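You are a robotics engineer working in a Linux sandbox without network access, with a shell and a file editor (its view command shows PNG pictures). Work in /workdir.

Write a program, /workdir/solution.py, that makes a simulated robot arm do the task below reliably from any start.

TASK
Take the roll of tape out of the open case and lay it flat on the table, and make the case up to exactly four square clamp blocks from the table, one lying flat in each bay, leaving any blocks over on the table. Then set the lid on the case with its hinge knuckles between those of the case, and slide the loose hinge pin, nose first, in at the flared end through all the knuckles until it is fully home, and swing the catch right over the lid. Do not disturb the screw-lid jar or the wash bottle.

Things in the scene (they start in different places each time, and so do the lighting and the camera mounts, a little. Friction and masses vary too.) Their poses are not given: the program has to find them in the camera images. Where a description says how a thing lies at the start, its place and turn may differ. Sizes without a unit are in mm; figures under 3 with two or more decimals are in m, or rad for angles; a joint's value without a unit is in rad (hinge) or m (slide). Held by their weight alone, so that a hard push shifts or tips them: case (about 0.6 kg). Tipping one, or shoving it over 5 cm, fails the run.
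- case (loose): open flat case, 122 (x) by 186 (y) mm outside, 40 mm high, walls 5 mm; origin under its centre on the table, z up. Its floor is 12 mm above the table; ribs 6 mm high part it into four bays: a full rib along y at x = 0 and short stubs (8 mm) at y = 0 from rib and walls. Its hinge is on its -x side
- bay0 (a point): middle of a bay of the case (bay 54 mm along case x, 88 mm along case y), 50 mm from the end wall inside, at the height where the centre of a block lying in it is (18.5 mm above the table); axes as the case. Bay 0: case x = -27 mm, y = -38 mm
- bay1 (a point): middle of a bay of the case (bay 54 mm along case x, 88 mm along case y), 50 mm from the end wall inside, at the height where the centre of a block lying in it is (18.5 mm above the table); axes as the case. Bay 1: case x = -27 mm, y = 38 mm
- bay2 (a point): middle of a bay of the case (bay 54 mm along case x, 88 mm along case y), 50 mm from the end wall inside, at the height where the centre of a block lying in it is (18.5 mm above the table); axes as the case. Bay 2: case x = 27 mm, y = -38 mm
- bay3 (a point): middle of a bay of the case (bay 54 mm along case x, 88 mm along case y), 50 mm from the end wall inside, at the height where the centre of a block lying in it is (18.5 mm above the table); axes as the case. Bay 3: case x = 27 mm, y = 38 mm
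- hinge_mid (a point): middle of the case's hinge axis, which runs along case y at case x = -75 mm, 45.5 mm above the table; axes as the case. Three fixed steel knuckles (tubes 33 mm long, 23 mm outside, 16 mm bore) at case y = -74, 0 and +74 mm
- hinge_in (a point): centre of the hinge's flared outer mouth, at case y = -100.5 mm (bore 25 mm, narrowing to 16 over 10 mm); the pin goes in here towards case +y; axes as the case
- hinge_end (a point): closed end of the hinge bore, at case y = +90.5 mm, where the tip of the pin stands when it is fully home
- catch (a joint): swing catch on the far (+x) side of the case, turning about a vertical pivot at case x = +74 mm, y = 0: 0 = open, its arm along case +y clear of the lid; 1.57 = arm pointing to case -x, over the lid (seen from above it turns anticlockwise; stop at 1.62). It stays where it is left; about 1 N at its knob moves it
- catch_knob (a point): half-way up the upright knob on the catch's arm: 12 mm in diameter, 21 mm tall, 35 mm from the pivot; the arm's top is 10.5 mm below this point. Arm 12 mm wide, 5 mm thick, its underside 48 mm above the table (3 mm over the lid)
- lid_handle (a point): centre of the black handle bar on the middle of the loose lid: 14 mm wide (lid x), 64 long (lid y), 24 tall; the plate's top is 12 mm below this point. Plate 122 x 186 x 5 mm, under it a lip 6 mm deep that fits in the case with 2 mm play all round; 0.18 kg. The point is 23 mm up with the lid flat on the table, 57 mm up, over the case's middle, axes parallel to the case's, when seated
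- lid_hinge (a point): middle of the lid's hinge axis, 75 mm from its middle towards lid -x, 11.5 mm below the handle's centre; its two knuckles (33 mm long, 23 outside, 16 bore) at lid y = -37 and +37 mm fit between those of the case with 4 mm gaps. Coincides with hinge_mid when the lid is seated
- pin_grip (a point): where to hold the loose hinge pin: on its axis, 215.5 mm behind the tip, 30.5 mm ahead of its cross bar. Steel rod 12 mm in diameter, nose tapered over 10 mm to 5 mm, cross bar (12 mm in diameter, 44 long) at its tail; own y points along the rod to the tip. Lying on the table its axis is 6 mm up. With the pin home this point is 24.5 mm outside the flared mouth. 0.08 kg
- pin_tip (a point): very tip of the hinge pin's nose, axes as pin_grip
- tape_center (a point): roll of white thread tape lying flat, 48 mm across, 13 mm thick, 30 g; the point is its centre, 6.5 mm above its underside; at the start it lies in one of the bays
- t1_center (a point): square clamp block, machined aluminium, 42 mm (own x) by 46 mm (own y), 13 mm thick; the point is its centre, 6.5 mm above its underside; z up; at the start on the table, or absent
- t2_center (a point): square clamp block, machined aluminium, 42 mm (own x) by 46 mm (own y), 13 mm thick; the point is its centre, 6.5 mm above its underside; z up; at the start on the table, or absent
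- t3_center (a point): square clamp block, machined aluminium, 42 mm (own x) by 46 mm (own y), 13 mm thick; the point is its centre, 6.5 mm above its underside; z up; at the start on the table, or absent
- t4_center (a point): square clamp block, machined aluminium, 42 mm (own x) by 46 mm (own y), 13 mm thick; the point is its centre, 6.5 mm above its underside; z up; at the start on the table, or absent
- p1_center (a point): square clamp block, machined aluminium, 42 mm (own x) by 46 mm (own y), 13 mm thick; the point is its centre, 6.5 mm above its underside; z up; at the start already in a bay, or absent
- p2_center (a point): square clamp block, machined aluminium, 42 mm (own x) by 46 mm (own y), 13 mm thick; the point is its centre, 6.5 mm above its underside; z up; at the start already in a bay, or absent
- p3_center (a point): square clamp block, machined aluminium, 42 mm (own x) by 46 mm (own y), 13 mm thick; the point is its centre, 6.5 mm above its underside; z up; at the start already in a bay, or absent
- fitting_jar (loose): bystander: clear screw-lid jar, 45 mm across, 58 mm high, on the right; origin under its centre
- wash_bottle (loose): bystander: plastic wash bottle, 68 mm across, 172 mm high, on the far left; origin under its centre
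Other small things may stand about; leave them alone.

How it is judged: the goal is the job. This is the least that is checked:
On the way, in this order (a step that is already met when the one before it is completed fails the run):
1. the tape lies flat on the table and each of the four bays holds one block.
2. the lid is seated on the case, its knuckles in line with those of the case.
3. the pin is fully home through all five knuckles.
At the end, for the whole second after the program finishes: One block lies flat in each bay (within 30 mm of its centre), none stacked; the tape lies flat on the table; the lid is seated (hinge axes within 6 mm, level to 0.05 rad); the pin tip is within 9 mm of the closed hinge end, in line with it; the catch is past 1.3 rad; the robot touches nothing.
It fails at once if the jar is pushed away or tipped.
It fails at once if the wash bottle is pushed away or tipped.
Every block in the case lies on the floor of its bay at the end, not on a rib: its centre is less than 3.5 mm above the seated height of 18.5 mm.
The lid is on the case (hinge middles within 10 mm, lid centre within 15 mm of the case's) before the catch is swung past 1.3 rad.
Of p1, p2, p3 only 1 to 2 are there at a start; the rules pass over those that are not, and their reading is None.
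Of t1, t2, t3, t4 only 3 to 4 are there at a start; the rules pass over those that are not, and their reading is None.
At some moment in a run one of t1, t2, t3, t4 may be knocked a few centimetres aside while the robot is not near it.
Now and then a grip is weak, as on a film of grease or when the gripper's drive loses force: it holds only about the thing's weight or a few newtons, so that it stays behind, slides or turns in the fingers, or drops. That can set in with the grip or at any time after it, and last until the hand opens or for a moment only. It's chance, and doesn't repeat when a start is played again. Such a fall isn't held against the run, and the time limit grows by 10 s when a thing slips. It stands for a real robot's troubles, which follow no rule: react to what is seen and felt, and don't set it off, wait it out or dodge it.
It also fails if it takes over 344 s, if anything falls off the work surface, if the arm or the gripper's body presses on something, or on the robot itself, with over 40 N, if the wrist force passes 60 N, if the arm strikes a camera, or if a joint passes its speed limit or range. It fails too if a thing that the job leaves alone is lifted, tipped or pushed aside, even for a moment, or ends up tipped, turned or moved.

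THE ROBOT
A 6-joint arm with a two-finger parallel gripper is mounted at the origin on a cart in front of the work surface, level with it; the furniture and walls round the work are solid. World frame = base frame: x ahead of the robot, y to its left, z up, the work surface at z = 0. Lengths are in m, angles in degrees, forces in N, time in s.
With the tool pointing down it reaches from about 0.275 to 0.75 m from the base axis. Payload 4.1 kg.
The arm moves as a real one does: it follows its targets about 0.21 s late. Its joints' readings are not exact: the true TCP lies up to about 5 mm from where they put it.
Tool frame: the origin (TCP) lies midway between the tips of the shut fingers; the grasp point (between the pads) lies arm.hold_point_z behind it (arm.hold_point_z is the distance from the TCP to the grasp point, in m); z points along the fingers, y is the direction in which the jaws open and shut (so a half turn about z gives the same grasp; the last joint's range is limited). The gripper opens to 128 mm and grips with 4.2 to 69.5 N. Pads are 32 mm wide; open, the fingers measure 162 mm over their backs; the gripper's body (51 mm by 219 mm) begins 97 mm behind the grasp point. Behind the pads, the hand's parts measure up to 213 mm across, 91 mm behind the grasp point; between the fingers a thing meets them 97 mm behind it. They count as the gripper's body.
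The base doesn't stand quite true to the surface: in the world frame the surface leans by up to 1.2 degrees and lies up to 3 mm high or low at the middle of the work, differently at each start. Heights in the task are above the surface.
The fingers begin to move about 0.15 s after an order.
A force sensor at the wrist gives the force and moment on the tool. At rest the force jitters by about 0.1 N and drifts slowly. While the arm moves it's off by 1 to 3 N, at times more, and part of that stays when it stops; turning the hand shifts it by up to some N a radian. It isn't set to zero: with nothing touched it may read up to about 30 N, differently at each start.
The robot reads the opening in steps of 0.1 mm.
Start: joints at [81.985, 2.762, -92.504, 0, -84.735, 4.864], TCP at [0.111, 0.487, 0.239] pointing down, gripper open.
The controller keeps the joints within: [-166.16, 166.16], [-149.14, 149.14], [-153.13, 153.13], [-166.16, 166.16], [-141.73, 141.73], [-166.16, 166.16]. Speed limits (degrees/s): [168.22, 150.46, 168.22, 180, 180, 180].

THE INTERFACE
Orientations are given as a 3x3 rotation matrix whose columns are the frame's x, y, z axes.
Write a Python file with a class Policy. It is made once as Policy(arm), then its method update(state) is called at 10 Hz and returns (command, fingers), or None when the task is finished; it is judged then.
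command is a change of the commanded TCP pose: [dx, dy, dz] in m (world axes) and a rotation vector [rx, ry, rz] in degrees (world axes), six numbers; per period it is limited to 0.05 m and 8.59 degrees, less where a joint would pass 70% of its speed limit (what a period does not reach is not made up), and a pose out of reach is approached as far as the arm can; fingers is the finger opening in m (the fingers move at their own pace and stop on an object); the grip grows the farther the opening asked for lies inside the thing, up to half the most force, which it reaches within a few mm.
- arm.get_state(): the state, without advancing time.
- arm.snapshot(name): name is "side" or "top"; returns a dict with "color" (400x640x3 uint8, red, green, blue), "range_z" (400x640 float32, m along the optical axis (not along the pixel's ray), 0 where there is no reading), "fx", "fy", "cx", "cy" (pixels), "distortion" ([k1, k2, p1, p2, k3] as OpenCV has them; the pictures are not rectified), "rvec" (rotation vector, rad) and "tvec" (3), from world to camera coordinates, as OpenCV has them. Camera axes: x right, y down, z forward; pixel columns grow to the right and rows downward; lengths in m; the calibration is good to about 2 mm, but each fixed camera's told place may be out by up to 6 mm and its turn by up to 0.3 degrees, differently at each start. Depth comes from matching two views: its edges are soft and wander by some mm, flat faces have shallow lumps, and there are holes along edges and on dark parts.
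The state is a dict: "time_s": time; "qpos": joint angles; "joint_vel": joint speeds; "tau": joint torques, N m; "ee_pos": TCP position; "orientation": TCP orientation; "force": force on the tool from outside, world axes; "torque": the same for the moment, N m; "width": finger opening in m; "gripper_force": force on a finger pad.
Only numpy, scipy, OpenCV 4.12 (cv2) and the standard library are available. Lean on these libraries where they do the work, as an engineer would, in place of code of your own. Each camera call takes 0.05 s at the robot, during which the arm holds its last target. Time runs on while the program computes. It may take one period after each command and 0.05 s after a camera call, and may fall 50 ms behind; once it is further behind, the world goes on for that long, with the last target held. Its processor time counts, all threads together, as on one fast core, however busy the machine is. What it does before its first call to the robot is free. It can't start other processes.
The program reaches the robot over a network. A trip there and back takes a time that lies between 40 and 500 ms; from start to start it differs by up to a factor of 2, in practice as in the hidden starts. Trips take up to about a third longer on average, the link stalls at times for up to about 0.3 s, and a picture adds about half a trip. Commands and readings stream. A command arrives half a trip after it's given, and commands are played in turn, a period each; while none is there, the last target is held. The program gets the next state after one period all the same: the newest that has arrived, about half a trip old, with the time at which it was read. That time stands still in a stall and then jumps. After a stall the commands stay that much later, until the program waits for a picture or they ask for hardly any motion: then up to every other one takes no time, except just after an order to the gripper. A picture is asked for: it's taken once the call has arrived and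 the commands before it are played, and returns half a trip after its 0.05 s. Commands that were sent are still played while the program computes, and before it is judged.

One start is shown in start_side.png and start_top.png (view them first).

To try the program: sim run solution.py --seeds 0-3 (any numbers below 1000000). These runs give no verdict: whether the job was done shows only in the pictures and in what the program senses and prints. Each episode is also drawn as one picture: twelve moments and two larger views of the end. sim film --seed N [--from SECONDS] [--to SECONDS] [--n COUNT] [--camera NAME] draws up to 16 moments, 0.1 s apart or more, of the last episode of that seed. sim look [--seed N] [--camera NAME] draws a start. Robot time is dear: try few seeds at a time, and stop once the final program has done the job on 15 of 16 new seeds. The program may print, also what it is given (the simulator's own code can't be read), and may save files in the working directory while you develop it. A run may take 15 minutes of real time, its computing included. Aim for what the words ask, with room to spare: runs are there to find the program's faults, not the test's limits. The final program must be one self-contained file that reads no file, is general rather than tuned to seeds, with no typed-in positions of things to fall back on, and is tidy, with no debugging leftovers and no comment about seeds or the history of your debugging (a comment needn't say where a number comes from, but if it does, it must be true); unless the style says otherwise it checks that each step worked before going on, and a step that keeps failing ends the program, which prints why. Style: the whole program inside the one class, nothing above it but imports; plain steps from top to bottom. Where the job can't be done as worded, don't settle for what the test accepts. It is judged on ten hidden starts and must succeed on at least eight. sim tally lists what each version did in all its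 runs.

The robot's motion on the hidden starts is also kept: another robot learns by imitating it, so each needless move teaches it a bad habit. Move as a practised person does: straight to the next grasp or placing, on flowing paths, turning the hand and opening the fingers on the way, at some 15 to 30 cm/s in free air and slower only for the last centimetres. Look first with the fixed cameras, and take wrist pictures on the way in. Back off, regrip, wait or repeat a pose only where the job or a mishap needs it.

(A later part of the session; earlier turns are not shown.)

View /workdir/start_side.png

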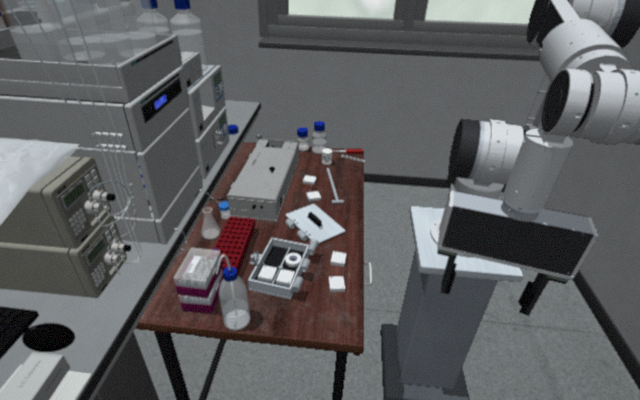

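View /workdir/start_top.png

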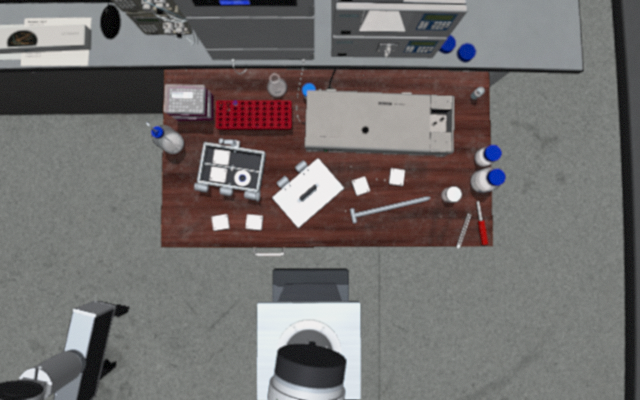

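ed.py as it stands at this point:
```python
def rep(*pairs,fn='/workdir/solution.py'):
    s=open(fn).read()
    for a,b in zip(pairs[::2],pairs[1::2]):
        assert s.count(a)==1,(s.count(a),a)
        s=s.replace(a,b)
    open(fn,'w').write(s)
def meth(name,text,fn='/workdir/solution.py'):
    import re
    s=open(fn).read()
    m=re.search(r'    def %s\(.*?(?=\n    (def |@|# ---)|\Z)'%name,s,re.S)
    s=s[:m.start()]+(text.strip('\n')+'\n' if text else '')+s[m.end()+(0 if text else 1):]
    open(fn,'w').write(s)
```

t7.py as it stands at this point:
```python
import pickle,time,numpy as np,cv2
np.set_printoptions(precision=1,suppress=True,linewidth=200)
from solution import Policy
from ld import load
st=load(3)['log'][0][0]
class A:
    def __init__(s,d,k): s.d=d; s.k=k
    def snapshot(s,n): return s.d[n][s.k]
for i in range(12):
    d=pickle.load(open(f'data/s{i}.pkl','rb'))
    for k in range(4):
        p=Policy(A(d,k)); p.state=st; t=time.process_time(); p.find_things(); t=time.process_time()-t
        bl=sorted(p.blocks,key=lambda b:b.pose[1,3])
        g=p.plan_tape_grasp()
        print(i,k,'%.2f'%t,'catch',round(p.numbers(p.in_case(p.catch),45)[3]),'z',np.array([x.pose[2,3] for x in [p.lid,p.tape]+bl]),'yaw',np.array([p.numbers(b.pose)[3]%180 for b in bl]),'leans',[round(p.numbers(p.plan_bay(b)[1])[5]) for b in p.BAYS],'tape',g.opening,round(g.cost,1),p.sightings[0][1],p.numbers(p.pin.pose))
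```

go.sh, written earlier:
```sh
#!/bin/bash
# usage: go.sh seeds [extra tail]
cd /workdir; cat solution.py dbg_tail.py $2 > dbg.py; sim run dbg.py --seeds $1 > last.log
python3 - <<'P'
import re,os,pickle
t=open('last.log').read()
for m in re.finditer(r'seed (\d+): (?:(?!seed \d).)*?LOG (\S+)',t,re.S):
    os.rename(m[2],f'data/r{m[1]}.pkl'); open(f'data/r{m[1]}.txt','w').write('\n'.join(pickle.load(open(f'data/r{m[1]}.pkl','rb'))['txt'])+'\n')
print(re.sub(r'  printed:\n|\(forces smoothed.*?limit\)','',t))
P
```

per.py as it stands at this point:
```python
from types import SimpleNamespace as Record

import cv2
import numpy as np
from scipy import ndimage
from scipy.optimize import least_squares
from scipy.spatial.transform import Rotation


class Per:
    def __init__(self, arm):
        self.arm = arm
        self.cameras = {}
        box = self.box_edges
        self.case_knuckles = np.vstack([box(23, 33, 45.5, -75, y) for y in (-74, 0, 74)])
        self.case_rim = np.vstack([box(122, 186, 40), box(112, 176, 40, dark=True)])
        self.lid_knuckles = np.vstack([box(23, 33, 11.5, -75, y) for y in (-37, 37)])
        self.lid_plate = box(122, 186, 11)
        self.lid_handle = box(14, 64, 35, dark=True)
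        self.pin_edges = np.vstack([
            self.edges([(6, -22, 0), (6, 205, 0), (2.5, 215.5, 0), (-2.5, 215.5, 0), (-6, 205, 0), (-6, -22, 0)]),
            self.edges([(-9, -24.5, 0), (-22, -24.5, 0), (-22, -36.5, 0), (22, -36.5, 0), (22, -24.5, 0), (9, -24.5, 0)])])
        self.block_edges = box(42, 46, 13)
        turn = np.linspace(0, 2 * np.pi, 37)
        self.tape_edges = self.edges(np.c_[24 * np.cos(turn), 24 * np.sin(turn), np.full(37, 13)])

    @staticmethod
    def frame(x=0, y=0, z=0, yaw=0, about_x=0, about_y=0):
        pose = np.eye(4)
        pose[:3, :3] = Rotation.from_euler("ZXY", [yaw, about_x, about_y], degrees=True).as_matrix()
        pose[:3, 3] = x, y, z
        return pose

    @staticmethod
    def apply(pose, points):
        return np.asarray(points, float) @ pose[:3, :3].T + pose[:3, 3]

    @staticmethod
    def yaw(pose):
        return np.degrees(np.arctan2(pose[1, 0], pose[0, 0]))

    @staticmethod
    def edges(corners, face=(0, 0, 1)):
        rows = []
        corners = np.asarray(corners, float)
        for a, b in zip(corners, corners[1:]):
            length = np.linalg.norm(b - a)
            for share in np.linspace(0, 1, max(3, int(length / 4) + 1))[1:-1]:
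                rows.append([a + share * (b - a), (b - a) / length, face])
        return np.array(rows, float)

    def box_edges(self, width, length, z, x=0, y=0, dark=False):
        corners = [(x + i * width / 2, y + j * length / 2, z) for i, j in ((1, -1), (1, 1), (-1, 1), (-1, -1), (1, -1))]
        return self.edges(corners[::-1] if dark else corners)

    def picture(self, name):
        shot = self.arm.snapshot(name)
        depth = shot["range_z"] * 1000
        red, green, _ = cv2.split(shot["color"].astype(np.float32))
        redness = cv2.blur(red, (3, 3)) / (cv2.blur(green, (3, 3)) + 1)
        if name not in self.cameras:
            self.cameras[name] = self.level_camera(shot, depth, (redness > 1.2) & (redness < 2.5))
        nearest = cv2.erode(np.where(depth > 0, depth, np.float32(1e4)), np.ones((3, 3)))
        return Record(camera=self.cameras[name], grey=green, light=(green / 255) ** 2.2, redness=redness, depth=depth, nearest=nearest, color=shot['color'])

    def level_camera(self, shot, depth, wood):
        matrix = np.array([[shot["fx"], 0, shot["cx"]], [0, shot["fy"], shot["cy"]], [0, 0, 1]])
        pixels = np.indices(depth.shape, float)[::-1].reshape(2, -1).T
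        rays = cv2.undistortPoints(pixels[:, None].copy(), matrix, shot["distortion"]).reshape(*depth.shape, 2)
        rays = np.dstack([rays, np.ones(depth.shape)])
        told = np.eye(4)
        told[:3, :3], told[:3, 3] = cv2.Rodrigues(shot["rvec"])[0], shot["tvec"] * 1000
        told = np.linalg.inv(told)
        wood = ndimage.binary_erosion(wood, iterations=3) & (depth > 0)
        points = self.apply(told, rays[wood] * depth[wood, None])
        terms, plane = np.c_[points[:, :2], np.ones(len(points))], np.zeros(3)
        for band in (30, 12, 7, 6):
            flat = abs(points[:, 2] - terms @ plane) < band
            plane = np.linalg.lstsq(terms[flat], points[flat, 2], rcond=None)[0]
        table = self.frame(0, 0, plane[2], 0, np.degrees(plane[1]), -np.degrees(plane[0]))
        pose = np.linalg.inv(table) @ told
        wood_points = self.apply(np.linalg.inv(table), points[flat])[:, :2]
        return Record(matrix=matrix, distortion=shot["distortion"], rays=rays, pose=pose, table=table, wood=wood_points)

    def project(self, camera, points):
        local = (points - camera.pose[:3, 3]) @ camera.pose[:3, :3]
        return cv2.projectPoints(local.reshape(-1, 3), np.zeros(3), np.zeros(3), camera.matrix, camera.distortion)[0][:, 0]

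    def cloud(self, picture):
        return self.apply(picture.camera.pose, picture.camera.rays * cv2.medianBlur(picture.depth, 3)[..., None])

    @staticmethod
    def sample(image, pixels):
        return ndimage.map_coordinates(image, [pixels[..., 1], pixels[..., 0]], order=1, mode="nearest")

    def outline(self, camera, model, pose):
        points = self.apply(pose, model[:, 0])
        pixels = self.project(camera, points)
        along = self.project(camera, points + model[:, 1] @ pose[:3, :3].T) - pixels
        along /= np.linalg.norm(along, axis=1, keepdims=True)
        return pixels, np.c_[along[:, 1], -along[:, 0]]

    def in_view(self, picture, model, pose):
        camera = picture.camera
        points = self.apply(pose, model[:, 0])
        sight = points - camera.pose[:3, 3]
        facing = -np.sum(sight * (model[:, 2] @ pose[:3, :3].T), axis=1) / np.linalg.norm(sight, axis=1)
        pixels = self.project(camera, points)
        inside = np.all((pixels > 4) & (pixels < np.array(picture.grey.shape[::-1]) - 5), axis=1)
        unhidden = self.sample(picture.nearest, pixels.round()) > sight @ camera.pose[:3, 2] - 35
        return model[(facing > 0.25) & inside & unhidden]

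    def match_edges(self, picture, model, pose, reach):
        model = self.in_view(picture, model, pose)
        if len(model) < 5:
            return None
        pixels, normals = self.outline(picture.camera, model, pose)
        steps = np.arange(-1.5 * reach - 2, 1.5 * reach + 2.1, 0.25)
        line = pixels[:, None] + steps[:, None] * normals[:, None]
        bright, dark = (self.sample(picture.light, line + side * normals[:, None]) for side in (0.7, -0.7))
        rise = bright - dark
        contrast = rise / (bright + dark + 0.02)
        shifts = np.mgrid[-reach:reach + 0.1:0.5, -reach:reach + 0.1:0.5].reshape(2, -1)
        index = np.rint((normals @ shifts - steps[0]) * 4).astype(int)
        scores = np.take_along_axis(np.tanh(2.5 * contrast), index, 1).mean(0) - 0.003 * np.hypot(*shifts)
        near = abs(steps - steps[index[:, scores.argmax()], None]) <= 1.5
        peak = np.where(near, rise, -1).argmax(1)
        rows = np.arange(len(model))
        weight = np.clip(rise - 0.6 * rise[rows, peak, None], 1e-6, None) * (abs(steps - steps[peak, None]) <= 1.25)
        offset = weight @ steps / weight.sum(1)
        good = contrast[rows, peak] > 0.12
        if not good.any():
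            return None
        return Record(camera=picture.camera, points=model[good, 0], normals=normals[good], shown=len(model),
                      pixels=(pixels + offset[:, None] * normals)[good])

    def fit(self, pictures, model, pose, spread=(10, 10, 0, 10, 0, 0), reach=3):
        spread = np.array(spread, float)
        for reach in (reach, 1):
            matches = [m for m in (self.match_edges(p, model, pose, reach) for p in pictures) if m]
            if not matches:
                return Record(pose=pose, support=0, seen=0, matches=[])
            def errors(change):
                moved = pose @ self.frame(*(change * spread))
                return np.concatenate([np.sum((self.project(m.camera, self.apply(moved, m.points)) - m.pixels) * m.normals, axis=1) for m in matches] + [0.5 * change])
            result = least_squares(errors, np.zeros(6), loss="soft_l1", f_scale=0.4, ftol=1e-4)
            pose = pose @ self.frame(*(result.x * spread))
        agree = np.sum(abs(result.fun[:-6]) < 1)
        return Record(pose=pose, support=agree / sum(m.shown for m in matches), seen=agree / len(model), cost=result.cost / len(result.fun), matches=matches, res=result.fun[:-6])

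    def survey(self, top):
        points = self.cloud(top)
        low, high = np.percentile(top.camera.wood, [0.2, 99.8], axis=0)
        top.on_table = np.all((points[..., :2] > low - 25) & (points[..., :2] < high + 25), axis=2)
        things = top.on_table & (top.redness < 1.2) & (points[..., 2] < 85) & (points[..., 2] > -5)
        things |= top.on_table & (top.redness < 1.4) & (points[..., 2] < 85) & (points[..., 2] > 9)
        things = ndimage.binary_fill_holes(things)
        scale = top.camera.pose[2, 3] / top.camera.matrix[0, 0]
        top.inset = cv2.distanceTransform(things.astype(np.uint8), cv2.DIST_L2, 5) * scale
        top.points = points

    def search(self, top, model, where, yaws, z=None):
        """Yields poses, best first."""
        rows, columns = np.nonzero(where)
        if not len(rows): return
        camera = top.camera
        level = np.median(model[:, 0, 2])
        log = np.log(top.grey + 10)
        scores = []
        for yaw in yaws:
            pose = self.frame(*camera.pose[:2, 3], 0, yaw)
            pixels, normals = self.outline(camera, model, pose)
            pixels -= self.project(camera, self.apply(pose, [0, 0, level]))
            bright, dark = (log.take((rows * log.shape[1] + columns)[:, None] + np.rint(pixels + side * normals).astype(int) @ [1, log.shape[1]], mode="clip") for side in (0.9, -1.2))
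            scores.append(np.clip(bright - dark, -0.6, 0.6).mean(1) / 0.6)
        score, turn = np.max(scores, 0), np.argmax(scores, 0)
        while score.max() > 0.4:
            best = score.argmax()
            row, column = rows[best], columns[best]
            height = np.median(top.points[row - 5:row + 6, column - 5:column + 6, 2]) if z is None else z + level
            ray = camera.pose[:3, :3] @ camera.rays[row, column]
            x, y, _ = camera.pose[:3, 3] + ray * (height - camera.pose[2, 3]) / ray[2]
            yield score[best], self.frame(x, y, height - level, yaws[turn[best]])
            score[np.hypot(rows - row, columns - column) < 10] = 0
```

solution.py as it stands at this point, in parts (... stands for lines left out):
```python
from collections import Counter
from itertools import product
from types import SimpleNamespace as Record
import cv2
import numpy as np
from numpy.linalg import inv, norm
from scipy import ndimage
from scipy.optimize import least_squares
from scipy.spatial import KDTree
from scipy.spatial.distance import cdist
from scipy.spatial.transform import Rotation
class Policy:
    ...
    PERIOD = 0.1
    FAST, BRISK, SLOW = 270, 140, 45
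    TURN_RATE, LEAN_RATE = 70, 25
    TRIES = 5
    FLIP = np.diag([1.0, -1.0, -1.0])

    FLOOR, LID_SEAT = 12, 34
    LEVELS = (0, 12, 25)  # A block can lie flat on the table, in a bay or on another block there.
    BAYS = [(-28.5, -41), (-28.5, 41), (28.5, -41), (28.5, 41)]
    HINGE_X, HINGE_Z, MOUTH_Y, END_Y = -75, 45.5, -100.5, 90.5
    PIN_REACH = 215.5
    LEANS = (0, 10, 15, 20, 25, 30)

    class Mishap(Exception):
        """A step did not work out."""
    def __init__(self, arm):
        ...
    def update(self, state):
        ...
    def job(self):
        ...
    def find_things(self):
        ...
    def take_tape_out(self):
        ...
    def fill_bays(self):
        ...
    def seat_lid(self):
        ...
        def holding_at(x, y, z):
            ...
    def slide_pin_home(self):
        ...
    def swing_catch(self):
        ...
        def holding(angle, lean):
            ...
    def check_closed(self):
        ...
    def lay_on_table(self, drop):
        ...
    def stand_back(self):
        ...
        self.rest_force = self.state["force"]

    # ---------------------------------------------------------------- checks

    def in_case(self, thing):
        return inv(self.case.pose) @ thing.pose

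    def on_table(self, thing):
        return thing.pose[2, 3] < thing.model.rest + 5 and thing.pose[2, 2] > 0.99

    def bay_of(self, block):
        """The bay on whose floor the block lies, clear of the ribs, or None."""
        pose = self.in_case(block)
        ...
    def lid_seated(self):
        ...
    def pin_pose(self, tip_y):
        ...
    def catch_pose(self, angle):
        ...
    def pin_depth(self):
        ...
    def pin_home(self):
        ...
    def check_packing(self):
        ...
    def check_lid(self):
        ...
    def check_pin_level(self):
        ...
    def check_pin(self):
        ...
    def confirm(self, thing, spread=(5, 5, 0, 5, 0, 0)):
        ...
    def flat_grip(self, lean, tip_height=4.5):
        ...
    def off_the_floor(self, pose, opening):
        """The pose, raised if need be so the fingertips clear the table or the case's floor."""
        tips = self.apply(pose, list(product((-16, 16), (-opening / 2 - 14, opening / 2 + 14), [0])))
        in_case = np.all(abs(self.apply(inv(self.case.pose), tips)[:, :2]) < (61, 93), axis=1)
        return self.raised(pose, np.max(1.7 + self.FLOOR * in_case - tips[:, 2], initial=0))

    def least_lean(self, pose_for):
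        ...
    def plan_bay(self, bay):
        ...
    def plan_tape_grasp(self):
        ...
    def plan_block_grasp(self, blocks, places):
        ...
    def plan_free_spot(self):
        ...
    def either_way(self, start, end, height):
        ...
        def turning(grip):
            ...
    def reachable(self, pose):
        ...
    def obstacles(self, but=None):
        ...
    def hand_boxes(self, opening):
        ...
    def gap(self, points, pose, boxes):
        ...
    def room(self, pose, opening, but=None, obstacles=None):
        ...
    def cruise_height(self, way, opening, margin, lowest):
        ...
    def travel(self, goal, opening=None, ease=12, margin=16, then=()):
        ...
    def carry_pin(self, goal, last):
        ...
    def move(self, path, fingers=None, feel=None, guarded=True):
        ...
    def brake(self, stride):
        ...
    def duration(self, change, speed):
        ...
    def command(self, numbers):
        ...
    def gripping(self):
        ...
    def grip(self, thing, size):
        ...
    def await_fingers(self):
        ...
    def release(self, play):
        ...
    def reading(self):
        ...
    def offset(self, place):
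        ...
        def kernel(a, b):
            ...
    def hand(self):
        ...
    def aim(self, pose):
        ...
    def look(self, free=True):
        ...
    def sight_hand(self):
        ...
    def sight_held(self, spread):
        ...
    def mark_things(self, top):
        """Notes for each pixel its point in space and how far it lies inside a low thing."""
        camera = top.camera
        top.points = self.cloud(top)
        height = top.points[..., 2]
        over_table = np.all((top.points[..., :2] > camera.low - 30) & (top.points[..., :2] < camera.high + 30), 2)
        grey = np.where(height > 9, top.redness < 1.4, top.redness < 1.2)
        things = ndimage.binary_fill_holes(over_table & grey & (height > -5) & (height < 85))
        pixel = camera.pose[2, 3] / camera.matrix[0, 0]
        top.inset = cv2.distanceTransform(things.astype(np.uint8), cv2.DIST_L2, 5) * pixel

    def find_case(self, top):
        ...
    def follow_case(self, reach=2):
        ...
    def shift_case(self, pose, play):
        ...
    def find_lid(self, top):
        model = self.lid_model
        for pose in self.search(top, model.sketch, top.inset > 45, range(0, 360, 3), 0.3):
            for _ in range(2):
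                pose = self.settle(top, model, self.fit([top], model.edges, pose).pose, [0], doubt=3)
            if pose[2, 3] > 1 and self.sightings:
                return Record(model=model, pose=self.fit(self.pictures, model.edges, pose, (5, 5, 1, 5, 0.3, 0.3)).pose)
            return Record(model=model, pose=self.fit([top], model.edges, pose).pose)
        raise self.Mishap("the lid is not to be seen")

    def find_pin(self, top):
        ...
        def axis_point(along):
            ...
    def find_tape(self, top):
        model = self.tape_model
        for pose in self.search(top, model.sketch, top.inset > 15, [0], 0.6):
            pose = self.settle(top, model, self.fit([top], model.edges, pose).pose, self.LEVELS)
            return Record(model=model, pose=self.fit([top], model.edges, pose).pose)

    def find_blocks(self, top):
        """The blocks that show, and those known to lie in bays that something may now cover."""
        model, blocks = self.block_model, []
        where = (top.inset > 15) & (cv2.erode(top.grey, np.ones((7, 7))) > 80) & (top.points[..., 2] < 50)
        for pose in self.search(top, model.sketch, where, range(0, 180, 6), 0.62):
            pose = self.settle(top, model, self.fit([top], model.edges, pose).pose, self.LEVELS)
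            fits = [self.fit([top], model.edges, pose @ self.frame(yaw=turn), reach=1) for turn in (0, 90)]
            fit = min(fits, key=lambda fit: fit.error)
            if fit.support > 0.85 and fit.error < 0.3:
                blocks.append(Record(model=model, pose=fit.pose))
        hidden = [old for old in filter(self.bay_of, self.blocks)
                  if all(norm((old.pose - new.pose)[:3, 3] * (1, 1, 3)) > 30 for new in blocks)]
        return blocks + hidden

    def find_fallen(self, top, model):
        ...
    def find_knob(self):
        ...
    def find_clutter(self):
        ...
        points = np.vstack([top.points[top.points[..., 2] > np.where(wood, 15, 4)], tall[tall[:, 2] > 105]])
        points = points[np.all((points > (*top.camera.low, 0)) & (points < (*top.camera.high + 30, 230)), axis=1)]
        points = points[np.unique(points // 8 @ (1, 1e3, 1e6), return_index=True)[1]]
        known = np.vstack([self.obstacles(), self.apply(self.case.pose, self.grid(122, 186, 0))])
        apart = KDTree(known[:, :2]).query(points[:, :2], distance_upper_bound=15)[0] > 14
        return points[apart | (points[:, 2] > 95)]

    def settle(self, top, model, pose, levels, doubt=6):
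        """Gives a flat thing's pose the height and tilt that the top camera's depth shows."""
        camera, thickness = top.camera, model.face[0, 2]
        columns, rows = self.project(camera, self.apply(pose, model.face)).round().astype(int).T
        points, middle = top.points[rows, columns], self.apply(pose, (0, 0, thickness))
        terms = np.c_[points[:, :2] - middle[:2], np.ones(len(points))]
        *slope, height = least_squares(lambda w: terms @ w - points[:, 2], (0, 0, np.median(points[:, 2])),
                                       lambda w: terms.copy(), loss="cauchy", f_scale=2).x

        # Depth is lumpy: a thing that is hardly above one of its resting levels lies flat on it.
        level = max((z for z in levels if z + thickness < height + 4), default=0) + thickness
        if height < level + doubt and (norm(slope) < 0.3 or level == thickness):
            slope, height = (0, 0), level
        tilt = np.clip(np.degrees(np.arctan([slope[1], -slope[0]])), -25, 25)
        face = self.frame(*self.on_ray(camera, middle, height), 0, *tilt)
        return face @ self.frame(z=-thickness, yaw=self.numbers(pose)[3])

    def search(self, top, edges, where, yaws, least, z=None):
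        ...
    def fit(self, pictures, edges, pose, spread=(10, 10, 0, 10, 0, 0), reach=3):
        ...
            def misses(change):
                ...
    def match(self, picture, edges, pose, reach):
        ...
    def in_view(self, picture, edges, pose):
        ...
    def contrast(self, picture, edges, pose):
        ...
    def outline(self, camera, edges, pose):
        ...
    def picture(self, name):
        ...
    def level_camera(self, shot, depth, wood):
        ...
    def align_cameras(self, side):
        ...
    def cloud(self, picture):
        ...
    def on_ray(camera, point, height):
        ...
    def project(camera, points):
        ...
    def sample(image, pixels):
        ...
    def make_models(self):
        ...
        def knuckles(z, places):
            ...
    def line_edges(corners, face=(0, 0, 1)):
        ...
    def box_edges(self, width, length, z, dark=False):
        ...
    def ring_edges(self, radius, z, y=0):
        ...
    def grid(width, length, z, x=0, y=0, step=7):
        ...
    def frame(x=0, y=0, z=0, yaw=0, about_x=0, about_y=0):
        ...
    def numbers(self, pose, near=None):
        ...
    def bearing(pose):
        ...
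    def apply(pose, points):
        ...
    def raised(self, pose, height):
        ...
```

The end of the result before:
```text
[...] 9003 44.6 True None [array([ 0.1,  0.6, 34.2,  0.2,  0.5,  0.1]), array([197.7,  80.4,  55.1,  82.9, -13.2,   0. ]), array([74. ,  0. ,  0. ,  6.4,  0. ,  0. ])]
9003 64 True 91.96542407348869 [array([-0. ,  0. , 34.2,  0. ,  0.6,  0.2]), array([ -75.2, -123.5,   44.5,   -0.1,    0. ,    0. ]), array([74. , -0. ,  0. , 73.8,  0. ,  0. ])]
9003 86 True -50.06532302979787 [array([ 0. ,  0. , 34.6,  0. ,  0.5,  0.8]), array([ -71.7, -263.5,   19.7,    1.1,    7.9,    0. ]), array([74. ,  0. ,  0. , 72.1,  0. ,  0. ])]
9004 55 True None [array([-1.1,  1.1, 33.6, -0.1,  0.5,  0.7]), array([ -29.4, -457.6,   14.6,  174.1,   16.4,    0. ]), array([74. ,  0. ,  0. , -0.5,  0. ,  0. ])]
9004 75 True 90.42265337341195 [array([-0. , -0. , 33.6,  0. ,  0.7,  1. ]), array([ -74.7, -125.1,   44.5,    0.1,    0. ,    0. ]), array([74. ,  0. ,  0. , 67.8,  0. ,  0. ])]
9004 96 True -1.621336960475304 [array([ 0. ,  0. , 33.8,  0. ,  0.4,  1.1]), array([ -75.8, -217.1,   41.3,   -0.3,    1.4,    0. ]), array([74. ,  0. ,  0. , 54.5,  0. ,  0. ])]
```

```bash
cd /workdir; python3 - <<'E'
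from ed import *
rep('''    LEVELS = (0, 12, 25)  # A block can lie flat on the table, in a bay or on another block there.
''','',
'''        level = max((z for z in levels if z + thickness < height + 4), default=0) + thickness
        if height < level + doubt and (norm(slope) < 0.3 or level == thickness):
            slope, height = (0, 0), level
''','''        if model is self.lid_model:
            floor, doubt = 0, 3
        else:
            floor, doubt = self.FLOOR * self.over_case(middle), 6
        if height < floor + thickness + doubt:
            slope, height = (0, 0), floor + thickness
        elif norm(slope) * np.ptp(model.face[:, 0]) < doubt:
            slope = (0, 0)
''','hardly above one of its resting levels lies flat on it.','hardly above the floor lies on it, one hardly tilted is level.',
'model, pose, levels, doubt=6):','model, pose):',
', [0], doubt=3)',')',
'''        in_case = np.all(abs(self.apply(inv(self.case.pose), tips)[:, :2]) < (61, 93), axis=1)
''','','self.FLOOR * in_case -','self.FLOOR * self.over_case(tips) -',
'''    def on_table(''','''    def over_case(self, points):
        return np.all(abs(self.apply(inv(self.case.pose), points)[..., :2]) < (61, 93), axis=-1)

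    def on_table(''',
'''(top.points[..., 2] < 50)
''','''(top.points[..., 2] < 50)
        x, y, z = np.moveaxis(self.apply(inv(self.case.pose), top.points), 2, 0)
        where &= (x > -50) | (z < 22)  # A knuckle on its bracket can pass for a block.
''',
'''cv2.DIST_L2, 5) * pixel
''','''cv2.DIST_L2, 5) * pixel
        top.inset[things] *= KDTree(self.clutter).query(top.points[things], distance_upper_bound=11)[0] > 10
''')
s=open('solution.py').read().replace(', self.LEVELS)',')'); open('solution.py','w').write(s)
E
export OMP_NUM_THREADS=1 OPENBLAS_NUM_THREADS=1; python3 t7.py | cut -d y -f1 | awk '{$2="";$3="";$5="";print}' | uniq -c; time ./go.sh 0-3; grep -h "MISHAP\|held\|KNOB\|check_pin\|confirm lid\|RELEASE\| w " data/r[0-3].txt
```

```text
      4 0   catch  z [ 0. 12. 0. 12. 12. 0. 0.]
      4 1   catch  z [ 0. 12. 0. 0. 0. 12. 0.]
      4 2   catch  z [ 0. 12. 0. 0. 12. 0. 12. 0.]
      4 3   catch  z [ 0. 12. 0. 0. 0. 12. 0.]
      4 4   catch  z [ 0. 12. 0. 0. 0. 12. 12.]
      4 5   catch  z [ 0. 12. 0. 0. 0. 0. 12.]
      4 6   catch  z [ 0. 12. 0. 0. 0. 12.]
      4 7   catch  z [ 0. 12. 0. 0. 0. 12. 0. 12.]
      4 8   catch  z [ 0. 12. 0. 0. 0. 12. 0.]
      4 9   catch  z [ 0. 12. 0. 0. 0. 12.]
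      4 10   catch  z [ 0. 12. 0. 0. 12. 0.]
      4 11   catch  z [ 0. 12. 0. 0. 12. 12. 0.]
seed 0: ran (104.46 s, 1.32 s of it while the program computed)
  peaks : {'wrist_N': 14.6, 'joint_speed': 0.5}
    LOG data/run_0.007488.pkl
    swing_catch: the hand met something on its way
      at 58.8833
    swing_catch: the hand met something on its way
      at 68.85
    swing_catch: the hand met something on its way
      at 78.8417
    swing_catch: the hand met something on its way
      at 88.7583
    swing_catch: the hand met something on its way
      at 98.8333
    Giving up: swing_catch failed 5 times.
seed 1: ran (123.47 s, 1.88 s of it while the program computed)
  peaks : {'wrist_N': 17.11, 'joint_speed': 0.46}
    LOG data/run_0.014655.pkl
    swing_catch: the hand met something on its way
      at 76.4667
    swing_catch: the hand met something on its way
      at 86.85
    swing_catch: the hand met something on its way
      at 97.3667
    swing_catch: the hand met something on its way
      at 107.625
    swing_catch: the hand met something on its way
      at 117.7167
    Giving up: swing_catch failed 5 times.
seed 2: ran (96.47 s, 1.64 s of it while the program computed)
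  peaks : {'wrist_N': 35.38, 'joint_speed': 0.69}
    LOG data/run_0.003680.pkl
    swing_catch: the hand met something on its way
      at 54.0083
    swing_catch: the hand met something on its way
      at 63.125
    swing_catch: the hand met something on its way
      at 72.6083
    swing_catch: the hand met something on its way
      at 81.9083
    swing_catch: the hand met something on its way
      at 90.7583
    Giving up: swing_catch failed 5 times.
seed 3: ran (76.05 s, 0.79 s of it while the program computed)
  peaks : {'wrist_N': 20.4, 'joint_speed': 0.52}
    LOG data/run_0.013178.pkl
    swing_catch: the hand met something on its way
      at 61.6417
    Done: the case is packed, lidded, pinned and latched.
seed 0 drawn, picture: /workdir/pics/film_25_0.png
seed 1 drawn, picture: /workdir/pics/film_25_1.png
seed 2 drawn, picture: /workdir/pics/film_25_2.png
seed 3 drawn, picture: /workdir/pics/film_25_3.png
4 run

8.1  w 45.86 F 34.84 in_hand [-0.1  0.  -5.3 10.   0.   0. ] [0.2 0.7 5.8]
10.8 RELEASE [395.7 285.6  -3.1 -10.2   0.    0. ] w 46.1 F 24.78 short 0
14.6  w 41.77 F 34.65 in_hand [ 0.3  0.  -4.3 90.   0.   0. ] [-0.5 -0.1  1.9]
17.0 RELEASE [495.9 100.8   8.  -10.2   0.    0. ] w 41.77 F 15.33 short 0
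22.3  w 45.75 F 34.76 in_hand [   1.     0.    -4.1 -180.     0.     0. ] [-0.4  0.7  6.6]
25.1 RELEASE [551.6  91.    8.1 -10.2   0.    0. ] w 45.86 F 17.68 short 0
29.6  w 13.81 F 34.77 in_hand [  0.1   0.  -16.4  90.    0.    0. ] [-1.1  0.9 11. ]
33.9  #28 sight_held  d [-1.2  2.3  0.1 -0.6  0.4  0. ] incase [ 2.4 -4.7 61.4 -0.6  0.4  0. ] sup 0.92 shown 1.33 err 0.2 
35.9 RELEASE [532.6 134.   42.6 -99.6   0.   -0.4] w 13.92 F 18.15 short 1.07
41.9  #32 confirm lid d [-0.2  0.1  0.4  0.   0.5  0.8] incase [ 1.1 -0.5 34.4  0.2  0.5  0.8] sup 0.98 shown 2.0 err 0.19 
43.9  w 11.23 F 34.75 in_hand [ 0.3  0.   4.1 90.   0.   0. ] [-0.7  0.2  5.3]
47.0  #35 sight_held  d [ 0.5 -0.   0.  -0.3  0.   0. ] incase [ -74.3 -330.9   45.    -0.3    0.     0. ] sup 0.99 shown 1.2 err 0.15 
52.6 RELEASE [435.2  26.3  33.4 -99.9  -0.   -0. ] w 11.23 F 34.76 short 0.48
53.7  #38 check_pin  d [0.2 2.9 0.  0.  0.  0. ] incase [ -75.  -122.1   45.7    0.     0.    -0. ] sup 1.0 shown 0.27 err 0.13 
57.5  w 11.0 F 34.77 in_hand [ -0.3 -34.5 -57.6   0.    0.    0. ] [-0.6  1.5  7. ]
58.9 MISHAP the hand met something on its way
59.6 RELEASE [603.  158.5  49.    3.5  -0.   -0. ] w 11.0 F 34.77 short 0
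62.9 KNOB 13.96
67.5  w 10.88 F 34.77 in_hand [  0.  -34.9 -57.9  -0.    0.    0. ] [0.  0.8 7.3]
68.8 MISHAP the hand met something on its way
69.5 RELEASE [597.6 158.2  49.9  13.3   0.1  -0.1] w 10.88 F 34.77 short 0
72.9 KNOB 26.32
77.4  w 10.88 F 34.76 in_hand [ -0.  -35.  -57.9   0.    0.    0. ] [-0.6 -0.2  5.5]
78.8 MISHAP the hand met something on its way
79.5 RELEASE [592.8 156.5  49.6  26.    0.   -0. ] w 10.88 F 34.77 short 0
82.9 KNOB 34.0
87.4  w 10.88 F 34.76 in_hand [ -0.  -35.1 -58.    0.    0.    0. ] [-0.8  0.9  4.2]
88.8 MISHAP the hand met something on its way
89.5 RELEASE [589.7 154.6  50.   32.1   0.   -0. ] w 10.88 F 34.76 short 0
92.8 KNOB 44.66
97.4  w 10.88 F 34.76 in_hand [ -0. -35. -58.   0.   0.   0.] [-1.7  0.4  5.1]
98.8 MISHAP the hand met something on its way
99.5 RELEASE [587.2 151.5  50.   43.4   0.   -0. ] w 10.88 F 34.76 short 0
8.2  w 45.98 F 34.85 in_hand [-0.2  0.  -5.6 -9.4  0.   0. ] [-0.7  0.1  6.1]
10.8 RELEASE [492.9 386.5   2.6   9.3   0.    0. ] w 46.21 F 23.48 short 0
15.6  w 45.75 F 34.7 in_hand [ 0.1  0.  -2.5  0.   0.   0. ] [-1.3 -0.2  7.6]
17.9 RELEASE [541.3 186.5  12.5   9.8   0.    0. ] w 45.86 F 19.46 short 0
23.5  w 45.75 F 34.74 in_hand [ 1.4  0.  -2.5  0.   0.   0. ] [-0.5  1.9  7.5]
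26.8 RELEASE [595.9 196.3  12.6   9.8   0.    0. ] w 45.86 F 17.92 short 0
33.6  w 41.65 F 34.76 in_hand [  0.4   0.   -2.9 -90.    0.    0. ] [0.2 1.3 6.2]
38.4 RELEASE [582.6 277.6  12.3   9.8   0.    0. ] w 41.77 F 19.42 short 0
44.1  w 13.81 F 34.76 in_hand [  0.6   0.  -17.6 -90.    0.    0. ] [-0.9  0.8  6.1]
49.7  #34 sight_held  d [-0.5  4.4 -0.1  0.1  1.1 -0. ] incase [ 3.5 -2.4 61.3  0.1  1.1 -0. ] sup 0.91 shown 1.43 err 0.18 
51.6 RELEASE [563.4 227.5  49.1  99.7   0.    1.1] w 13.92 F 17.99 short 0
57.1  #38 confirm lid d [-0.1  0.2  0.7  0.   0.2  0. ] incase [ 0.5 -0.1 34.7 -0.3  0.2  0. ] sup 0.97 shown 2.0 err 0.21 
59.4  w 11.23 F 34.75 in_hand [ 0.1  0.   4.3 90.   0.   0. ] [0.  1.  6.4]
64.6  #41 sight_held  d [-0.   0.1  0.  -0.3  0.   0. ] incase [ -75.2 -330.5   45.2   -0.3   -0.    -0. ] sup 0.97 shown 1.23 err 0.17 
70.0 RELEASE [509.7  95.3  39.5 -79.8   0.    0. ] w 11.35 F 34.75 short 0
71.1  #44 check_pin  d [ 0.5  2.7  0.   0.   0.  -0. ] incase [ -74.3 -122.2   45.4    0.     0.    -0. ] sup 1.0 shown 0.62 err 0.1 
75.1  w 11.0 F 34.77 in_hand [ -0.1 -34.9 -57.9   0.    0.    0. ] [-0.7 -0.6  6.4]
76.5 MISHAP the hand met something on its way
77.2 RELEASE [621.3 277.2  54.8  24.4   0.   -0. ] w 11.0 F 34.79 short 0
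80.6 KNOB 12.68
85.5  w 10.88 F 34.77 in_hand [ -0.  -35.  -57.7   0.    0.    0. ] [-0.6  3.2  5.2]
86.8 MISHAP the hand met something on its way
87.5 RELEASE [619.6 276.   55.5  30.7  -0.   -0. ] w 10.88 F 34.76 short 0
91.0 KNOB 21.08
95.7  w 10.88 F 34.75 in_hand [  0.  -35.  -57.9   0.    0.    0. ] [-0.3  0.3  3.7]
97.4 MISHAP the hand met something on its way
98.0 RELEASE [610.8 268.6  55.4  49.8  -0.1  -0. ] w 11.0 F 34.75 short 0
101.5 KNOB 45.44
106.1  w 11.0 F 34.75 in_hand [ -0.1 -35.2 -58.2   0.    0.    0. ] [-1.2  0.7  4.7]
107.6 MISHAP the hand met something on its way
108.3 RELEASE [608.1 260.6  55.2  67.8  -0.    0. ] w 11.0 F 34.75 short 0
111.7 KNOB 57.81
116.4  w 11.0 F 34.75 in_hand [  0. -35. -58.   0.   0.   0.] [-0.6  1.6  4.2]
117.7 MISHAP the hand met something on its way
118.4 RELEASE [605.9 252.7  55.2  80.5  -0.    0. ] w 11.0 F 34.75 short 0
7.2  w 45.98 F 34.85 in_hand [-0.3  0.  -5.2  8.1  0.   0. ] [-1.3 -0.2  6.1]
9.5 RELEASE [394.4 183.8  -1.8  -8.4   0.    0. ] w 46.1 F 16.16 short 0
13.0  w 45.75 F 34.71 in_hand [   0.1    0.    -3.8 -180.     0.     0. ] [-1.  -0.6  5.9]
15.4 RELEASE [524.8 247.2   9.   -8.4   0.    0. ] w 45.86 F 18.74 short 0
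19.8  w 45.4 F 34.78 in_hand [ -10.8    0.    -7.5 -180.     0.   -25. ] [-1.5 -0.   5.4]
22.6 RELEASE [599.3 319.3  15.6  -8.4   0.  -25. ] w 45.63 F 21.38 short 0
26.7  w 13.81 F 34.75 in_hand [  0.7   0.  -16.7 -90.    0.    0. ] [-1.1  0.2  5.8]
30.3  #28 sight_held  d [ 0.4 -0.4 -1.4 -0.4 -0.2  0. ] incase [ 3.8 -7.7 60.3 -0.4 -0.2 -0. ] sup 0.93 shown 1.37 err 0.23 
32.2 RELEASE [558.4 283.4  43.8  82.   -0.   -0.2] w 13.92 F 18.12 short 0
38.4  #32 confirm lid d [-0.1 -0.   0.  -0.  -0.3  1. ] incase [-0.   0.4 34.   0.1 -0.3  1. ] sup 0.94 shown 1.95 err 0.25 
40.2  w 11.35 F 34.75 in_hand [  0.2   0.    4.7 -90.    0.    0. ] [-0.6  0.5  5.6]
43.4  #35 sight_held  d [ 1.7  0.2  0.  -0.   0.   0. ] incase [ -72.8 -330.7   45.2   -0.     0.     0. ] sup 0.99 shown 0.93 err 0.1 
48.9 RELEASE [465.4 170.4  33.6  81.6   0.    0. ] w 11.35 F 34.76 short 0
49.8  #38 check_pin  d [0.5 0.1 0.  0.  0.  0. ] incase [ -74.3 -124.7   45.6    0.    -0.    -0. ] sup 1.0 shown 0.69 err 0.17 
53.3  w 10.76 F 34.77 in_hand [-39.1 -35.3 -51.3   0.    0.   30. ] [-2.  -0.9  6.6]
54.0 MISHAP the hand met something on its way
54.7 RELEASE [638.9 305.   55.8  -1.8  -0.4 -29.4] w 10.76 F 34.75 short 0
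57.9 KNOB 10.45
62.0  w 10.76 F 34.76 in_hand [-38.5 -34.9 -52.    0.    0.   30. ] [ 0.3 -0.4  3.9]
63.1 MISHAP the hand met something on its way
63.8 RELEASE [635.3 305.2  57.2   4.9  -0.1 -30. ] w 10.76 F 34.76 short 0
67.3 KNOB 10.39
71.5  w 10.65 F 34.78 in_hand [-32.4 -35.1 -54.8   0.    0.   25. ] [-0.9 -0.1  4.9]
72.6 MISHAP the hand met something on its way
73.3 RELEASE [636.1 307.7  57.    6.1  -0.1 -25.1] w 10.65 F 34.75 short 0
76.5 KNOB 12.79
80.7  w 10.76 F 34.77 in_hand [-32.5 -34.9 -55.1   0.    0.   25. ] [-0.  -0.4  4.7]
81.9 MISHAP the hand met something on its way
82.6 RELEASE [632.8 310.   56.1  14.4  -0.1 -25. ] w 10.76 F 34.75 short 0
85.8 KNOB 25.21
89.9  w 10.76 F 34.76 in_hand [-12.9 -34.9 -59.2   0.    0.   10. ] [-0.1  0.9  4. ]
90.8 MISHAP the hand met something on its way
91.5 RELEASE [628.5 311.2  53.4  20.5   0.1 -10.2] w 10.76 F 34.75 short 0
7.3  w 45.75 F 34.86 in_hand [-0.1  0.  -5.3 -2.1  0.   0. ] [-0.2  0.1  6.9]
9.7 RELEASE [433.6 382.6  -1.    1.8   0.    0. ] w 45.98 F 25.43 short 0
13.0  w 45.75 F 34.72 in_hand [-0.1  0.  -4.7  0.   0.   0. ] [-0.2  0.6  3.4]
15.3 RELEASE [520.9 253.3   9.6   1.8   0.    0. ] w 45.86 F 17.98 short 0
19.4  w 45.75 F 34.72 in_hand [-0.1  0.  -3.7  0.   0.   0. ] [-1.2  0.5  6. ]
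21.7 RELEASE [523.5 171.    9.3   1.8   0.    0. ] w 45.86 F 17.69 short 0
26.3  w 45.51 F 34.75 in_hand [ 0.5  0.  -4.1  0.   0.   0. ] [-0.4  0.8  5.2]
30.1 RELEASE [577.3 255.1   9.2   1.8   0.    0. ] w 45.75 F 21.07 short 0
34.8  w 13.81 F 34.75 in_hand [ -0.1   0.  -17.6 -90.    0.    0. ] [-1.4  0.6  8.6]
38.4  #34 sight_held  d [-0.3 -0.4 -1.7 -0.1  0.   0. ] incase [ 3.8 -7.4 59.3 -0.1  0.   0. ] sup 0.78 shown 1.44 err 0.27 
40.3 RELEASE [550.8 213.8  46.5  91.9  -0.    0. ] w 13.92 F 17.79 short 0
45.7  #38 confirm lid d [-0.1  0.1  0.4  0.1  0.5  0.3] incase [-0.2  0.5 34.4  0.1  0.5  0.3] sup 0.97 shown 2.0 err 0.19 
47.8  w 10.88 F 34.87 in_hand [  0.    0.    4.4 -90.    0.    0. ] [-1.2 -0.7  6.5]
50.5  #41 sight_held  d [ 0.4 -0.   0.   0.   0.   0. ] incase [ -74.4 -330.7   45.     0.     0.     0. ] sup 0.99 shown 1.05 err 0.15 
56.0 RELEASE [478.7  85.7  34.3  91.8   0.    0. ] w 10.88 F 34.7 short 0
56.8  #44 check_pin  d [-0.4  1.3  0.   0.   0.   0. ] incase [ -75.1 -123.8   45.5    0.    -0.    -0. ] sup 0.95 shown 0.77 err 0.23 
60.3  w 10.88 F 34.76 in_hand [ -0. -35. -58.   0.   0.   0.] [-0.6 -0.1  5. ]
61.6 MISHAP the hand met something on its way
62.3 RELEASE [613.  248.8  50.9  20.9   0.   -0. ] w 10.88 F 34.77 short 0
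65.5 KNOB 19.23
69.7  w 10.88 F 34.75 in_hand [ -0.  -35.  -57.9   0.    0.    0. ] [0.4 0.2 2.2]
71.4 RELEASE [589.5 214.8  51.   91.8   0.    0. ] w 10.88 F 34.75 short 0
74.6  #51 confirm lid d [ 0.3 -0.2 -1.9 -0.  -0.7  0.1] incase [ 1.   0.7 32.1 -0.1 -0.7  0.1] sup 0.78 shown 1.69 err 0.23 
74.6 KNOB 86.41
74.6  #53 check_pin  d [ 2.6 -0.1  0.   0.   0.   0. ] incase [ -73.  -123.1   44.5   -0.3    0.     0. ] sup 1.0 shown 1.0 err 0.12 

real	6m45.891s
user	0m0.870s
sys	0m0.646s
```

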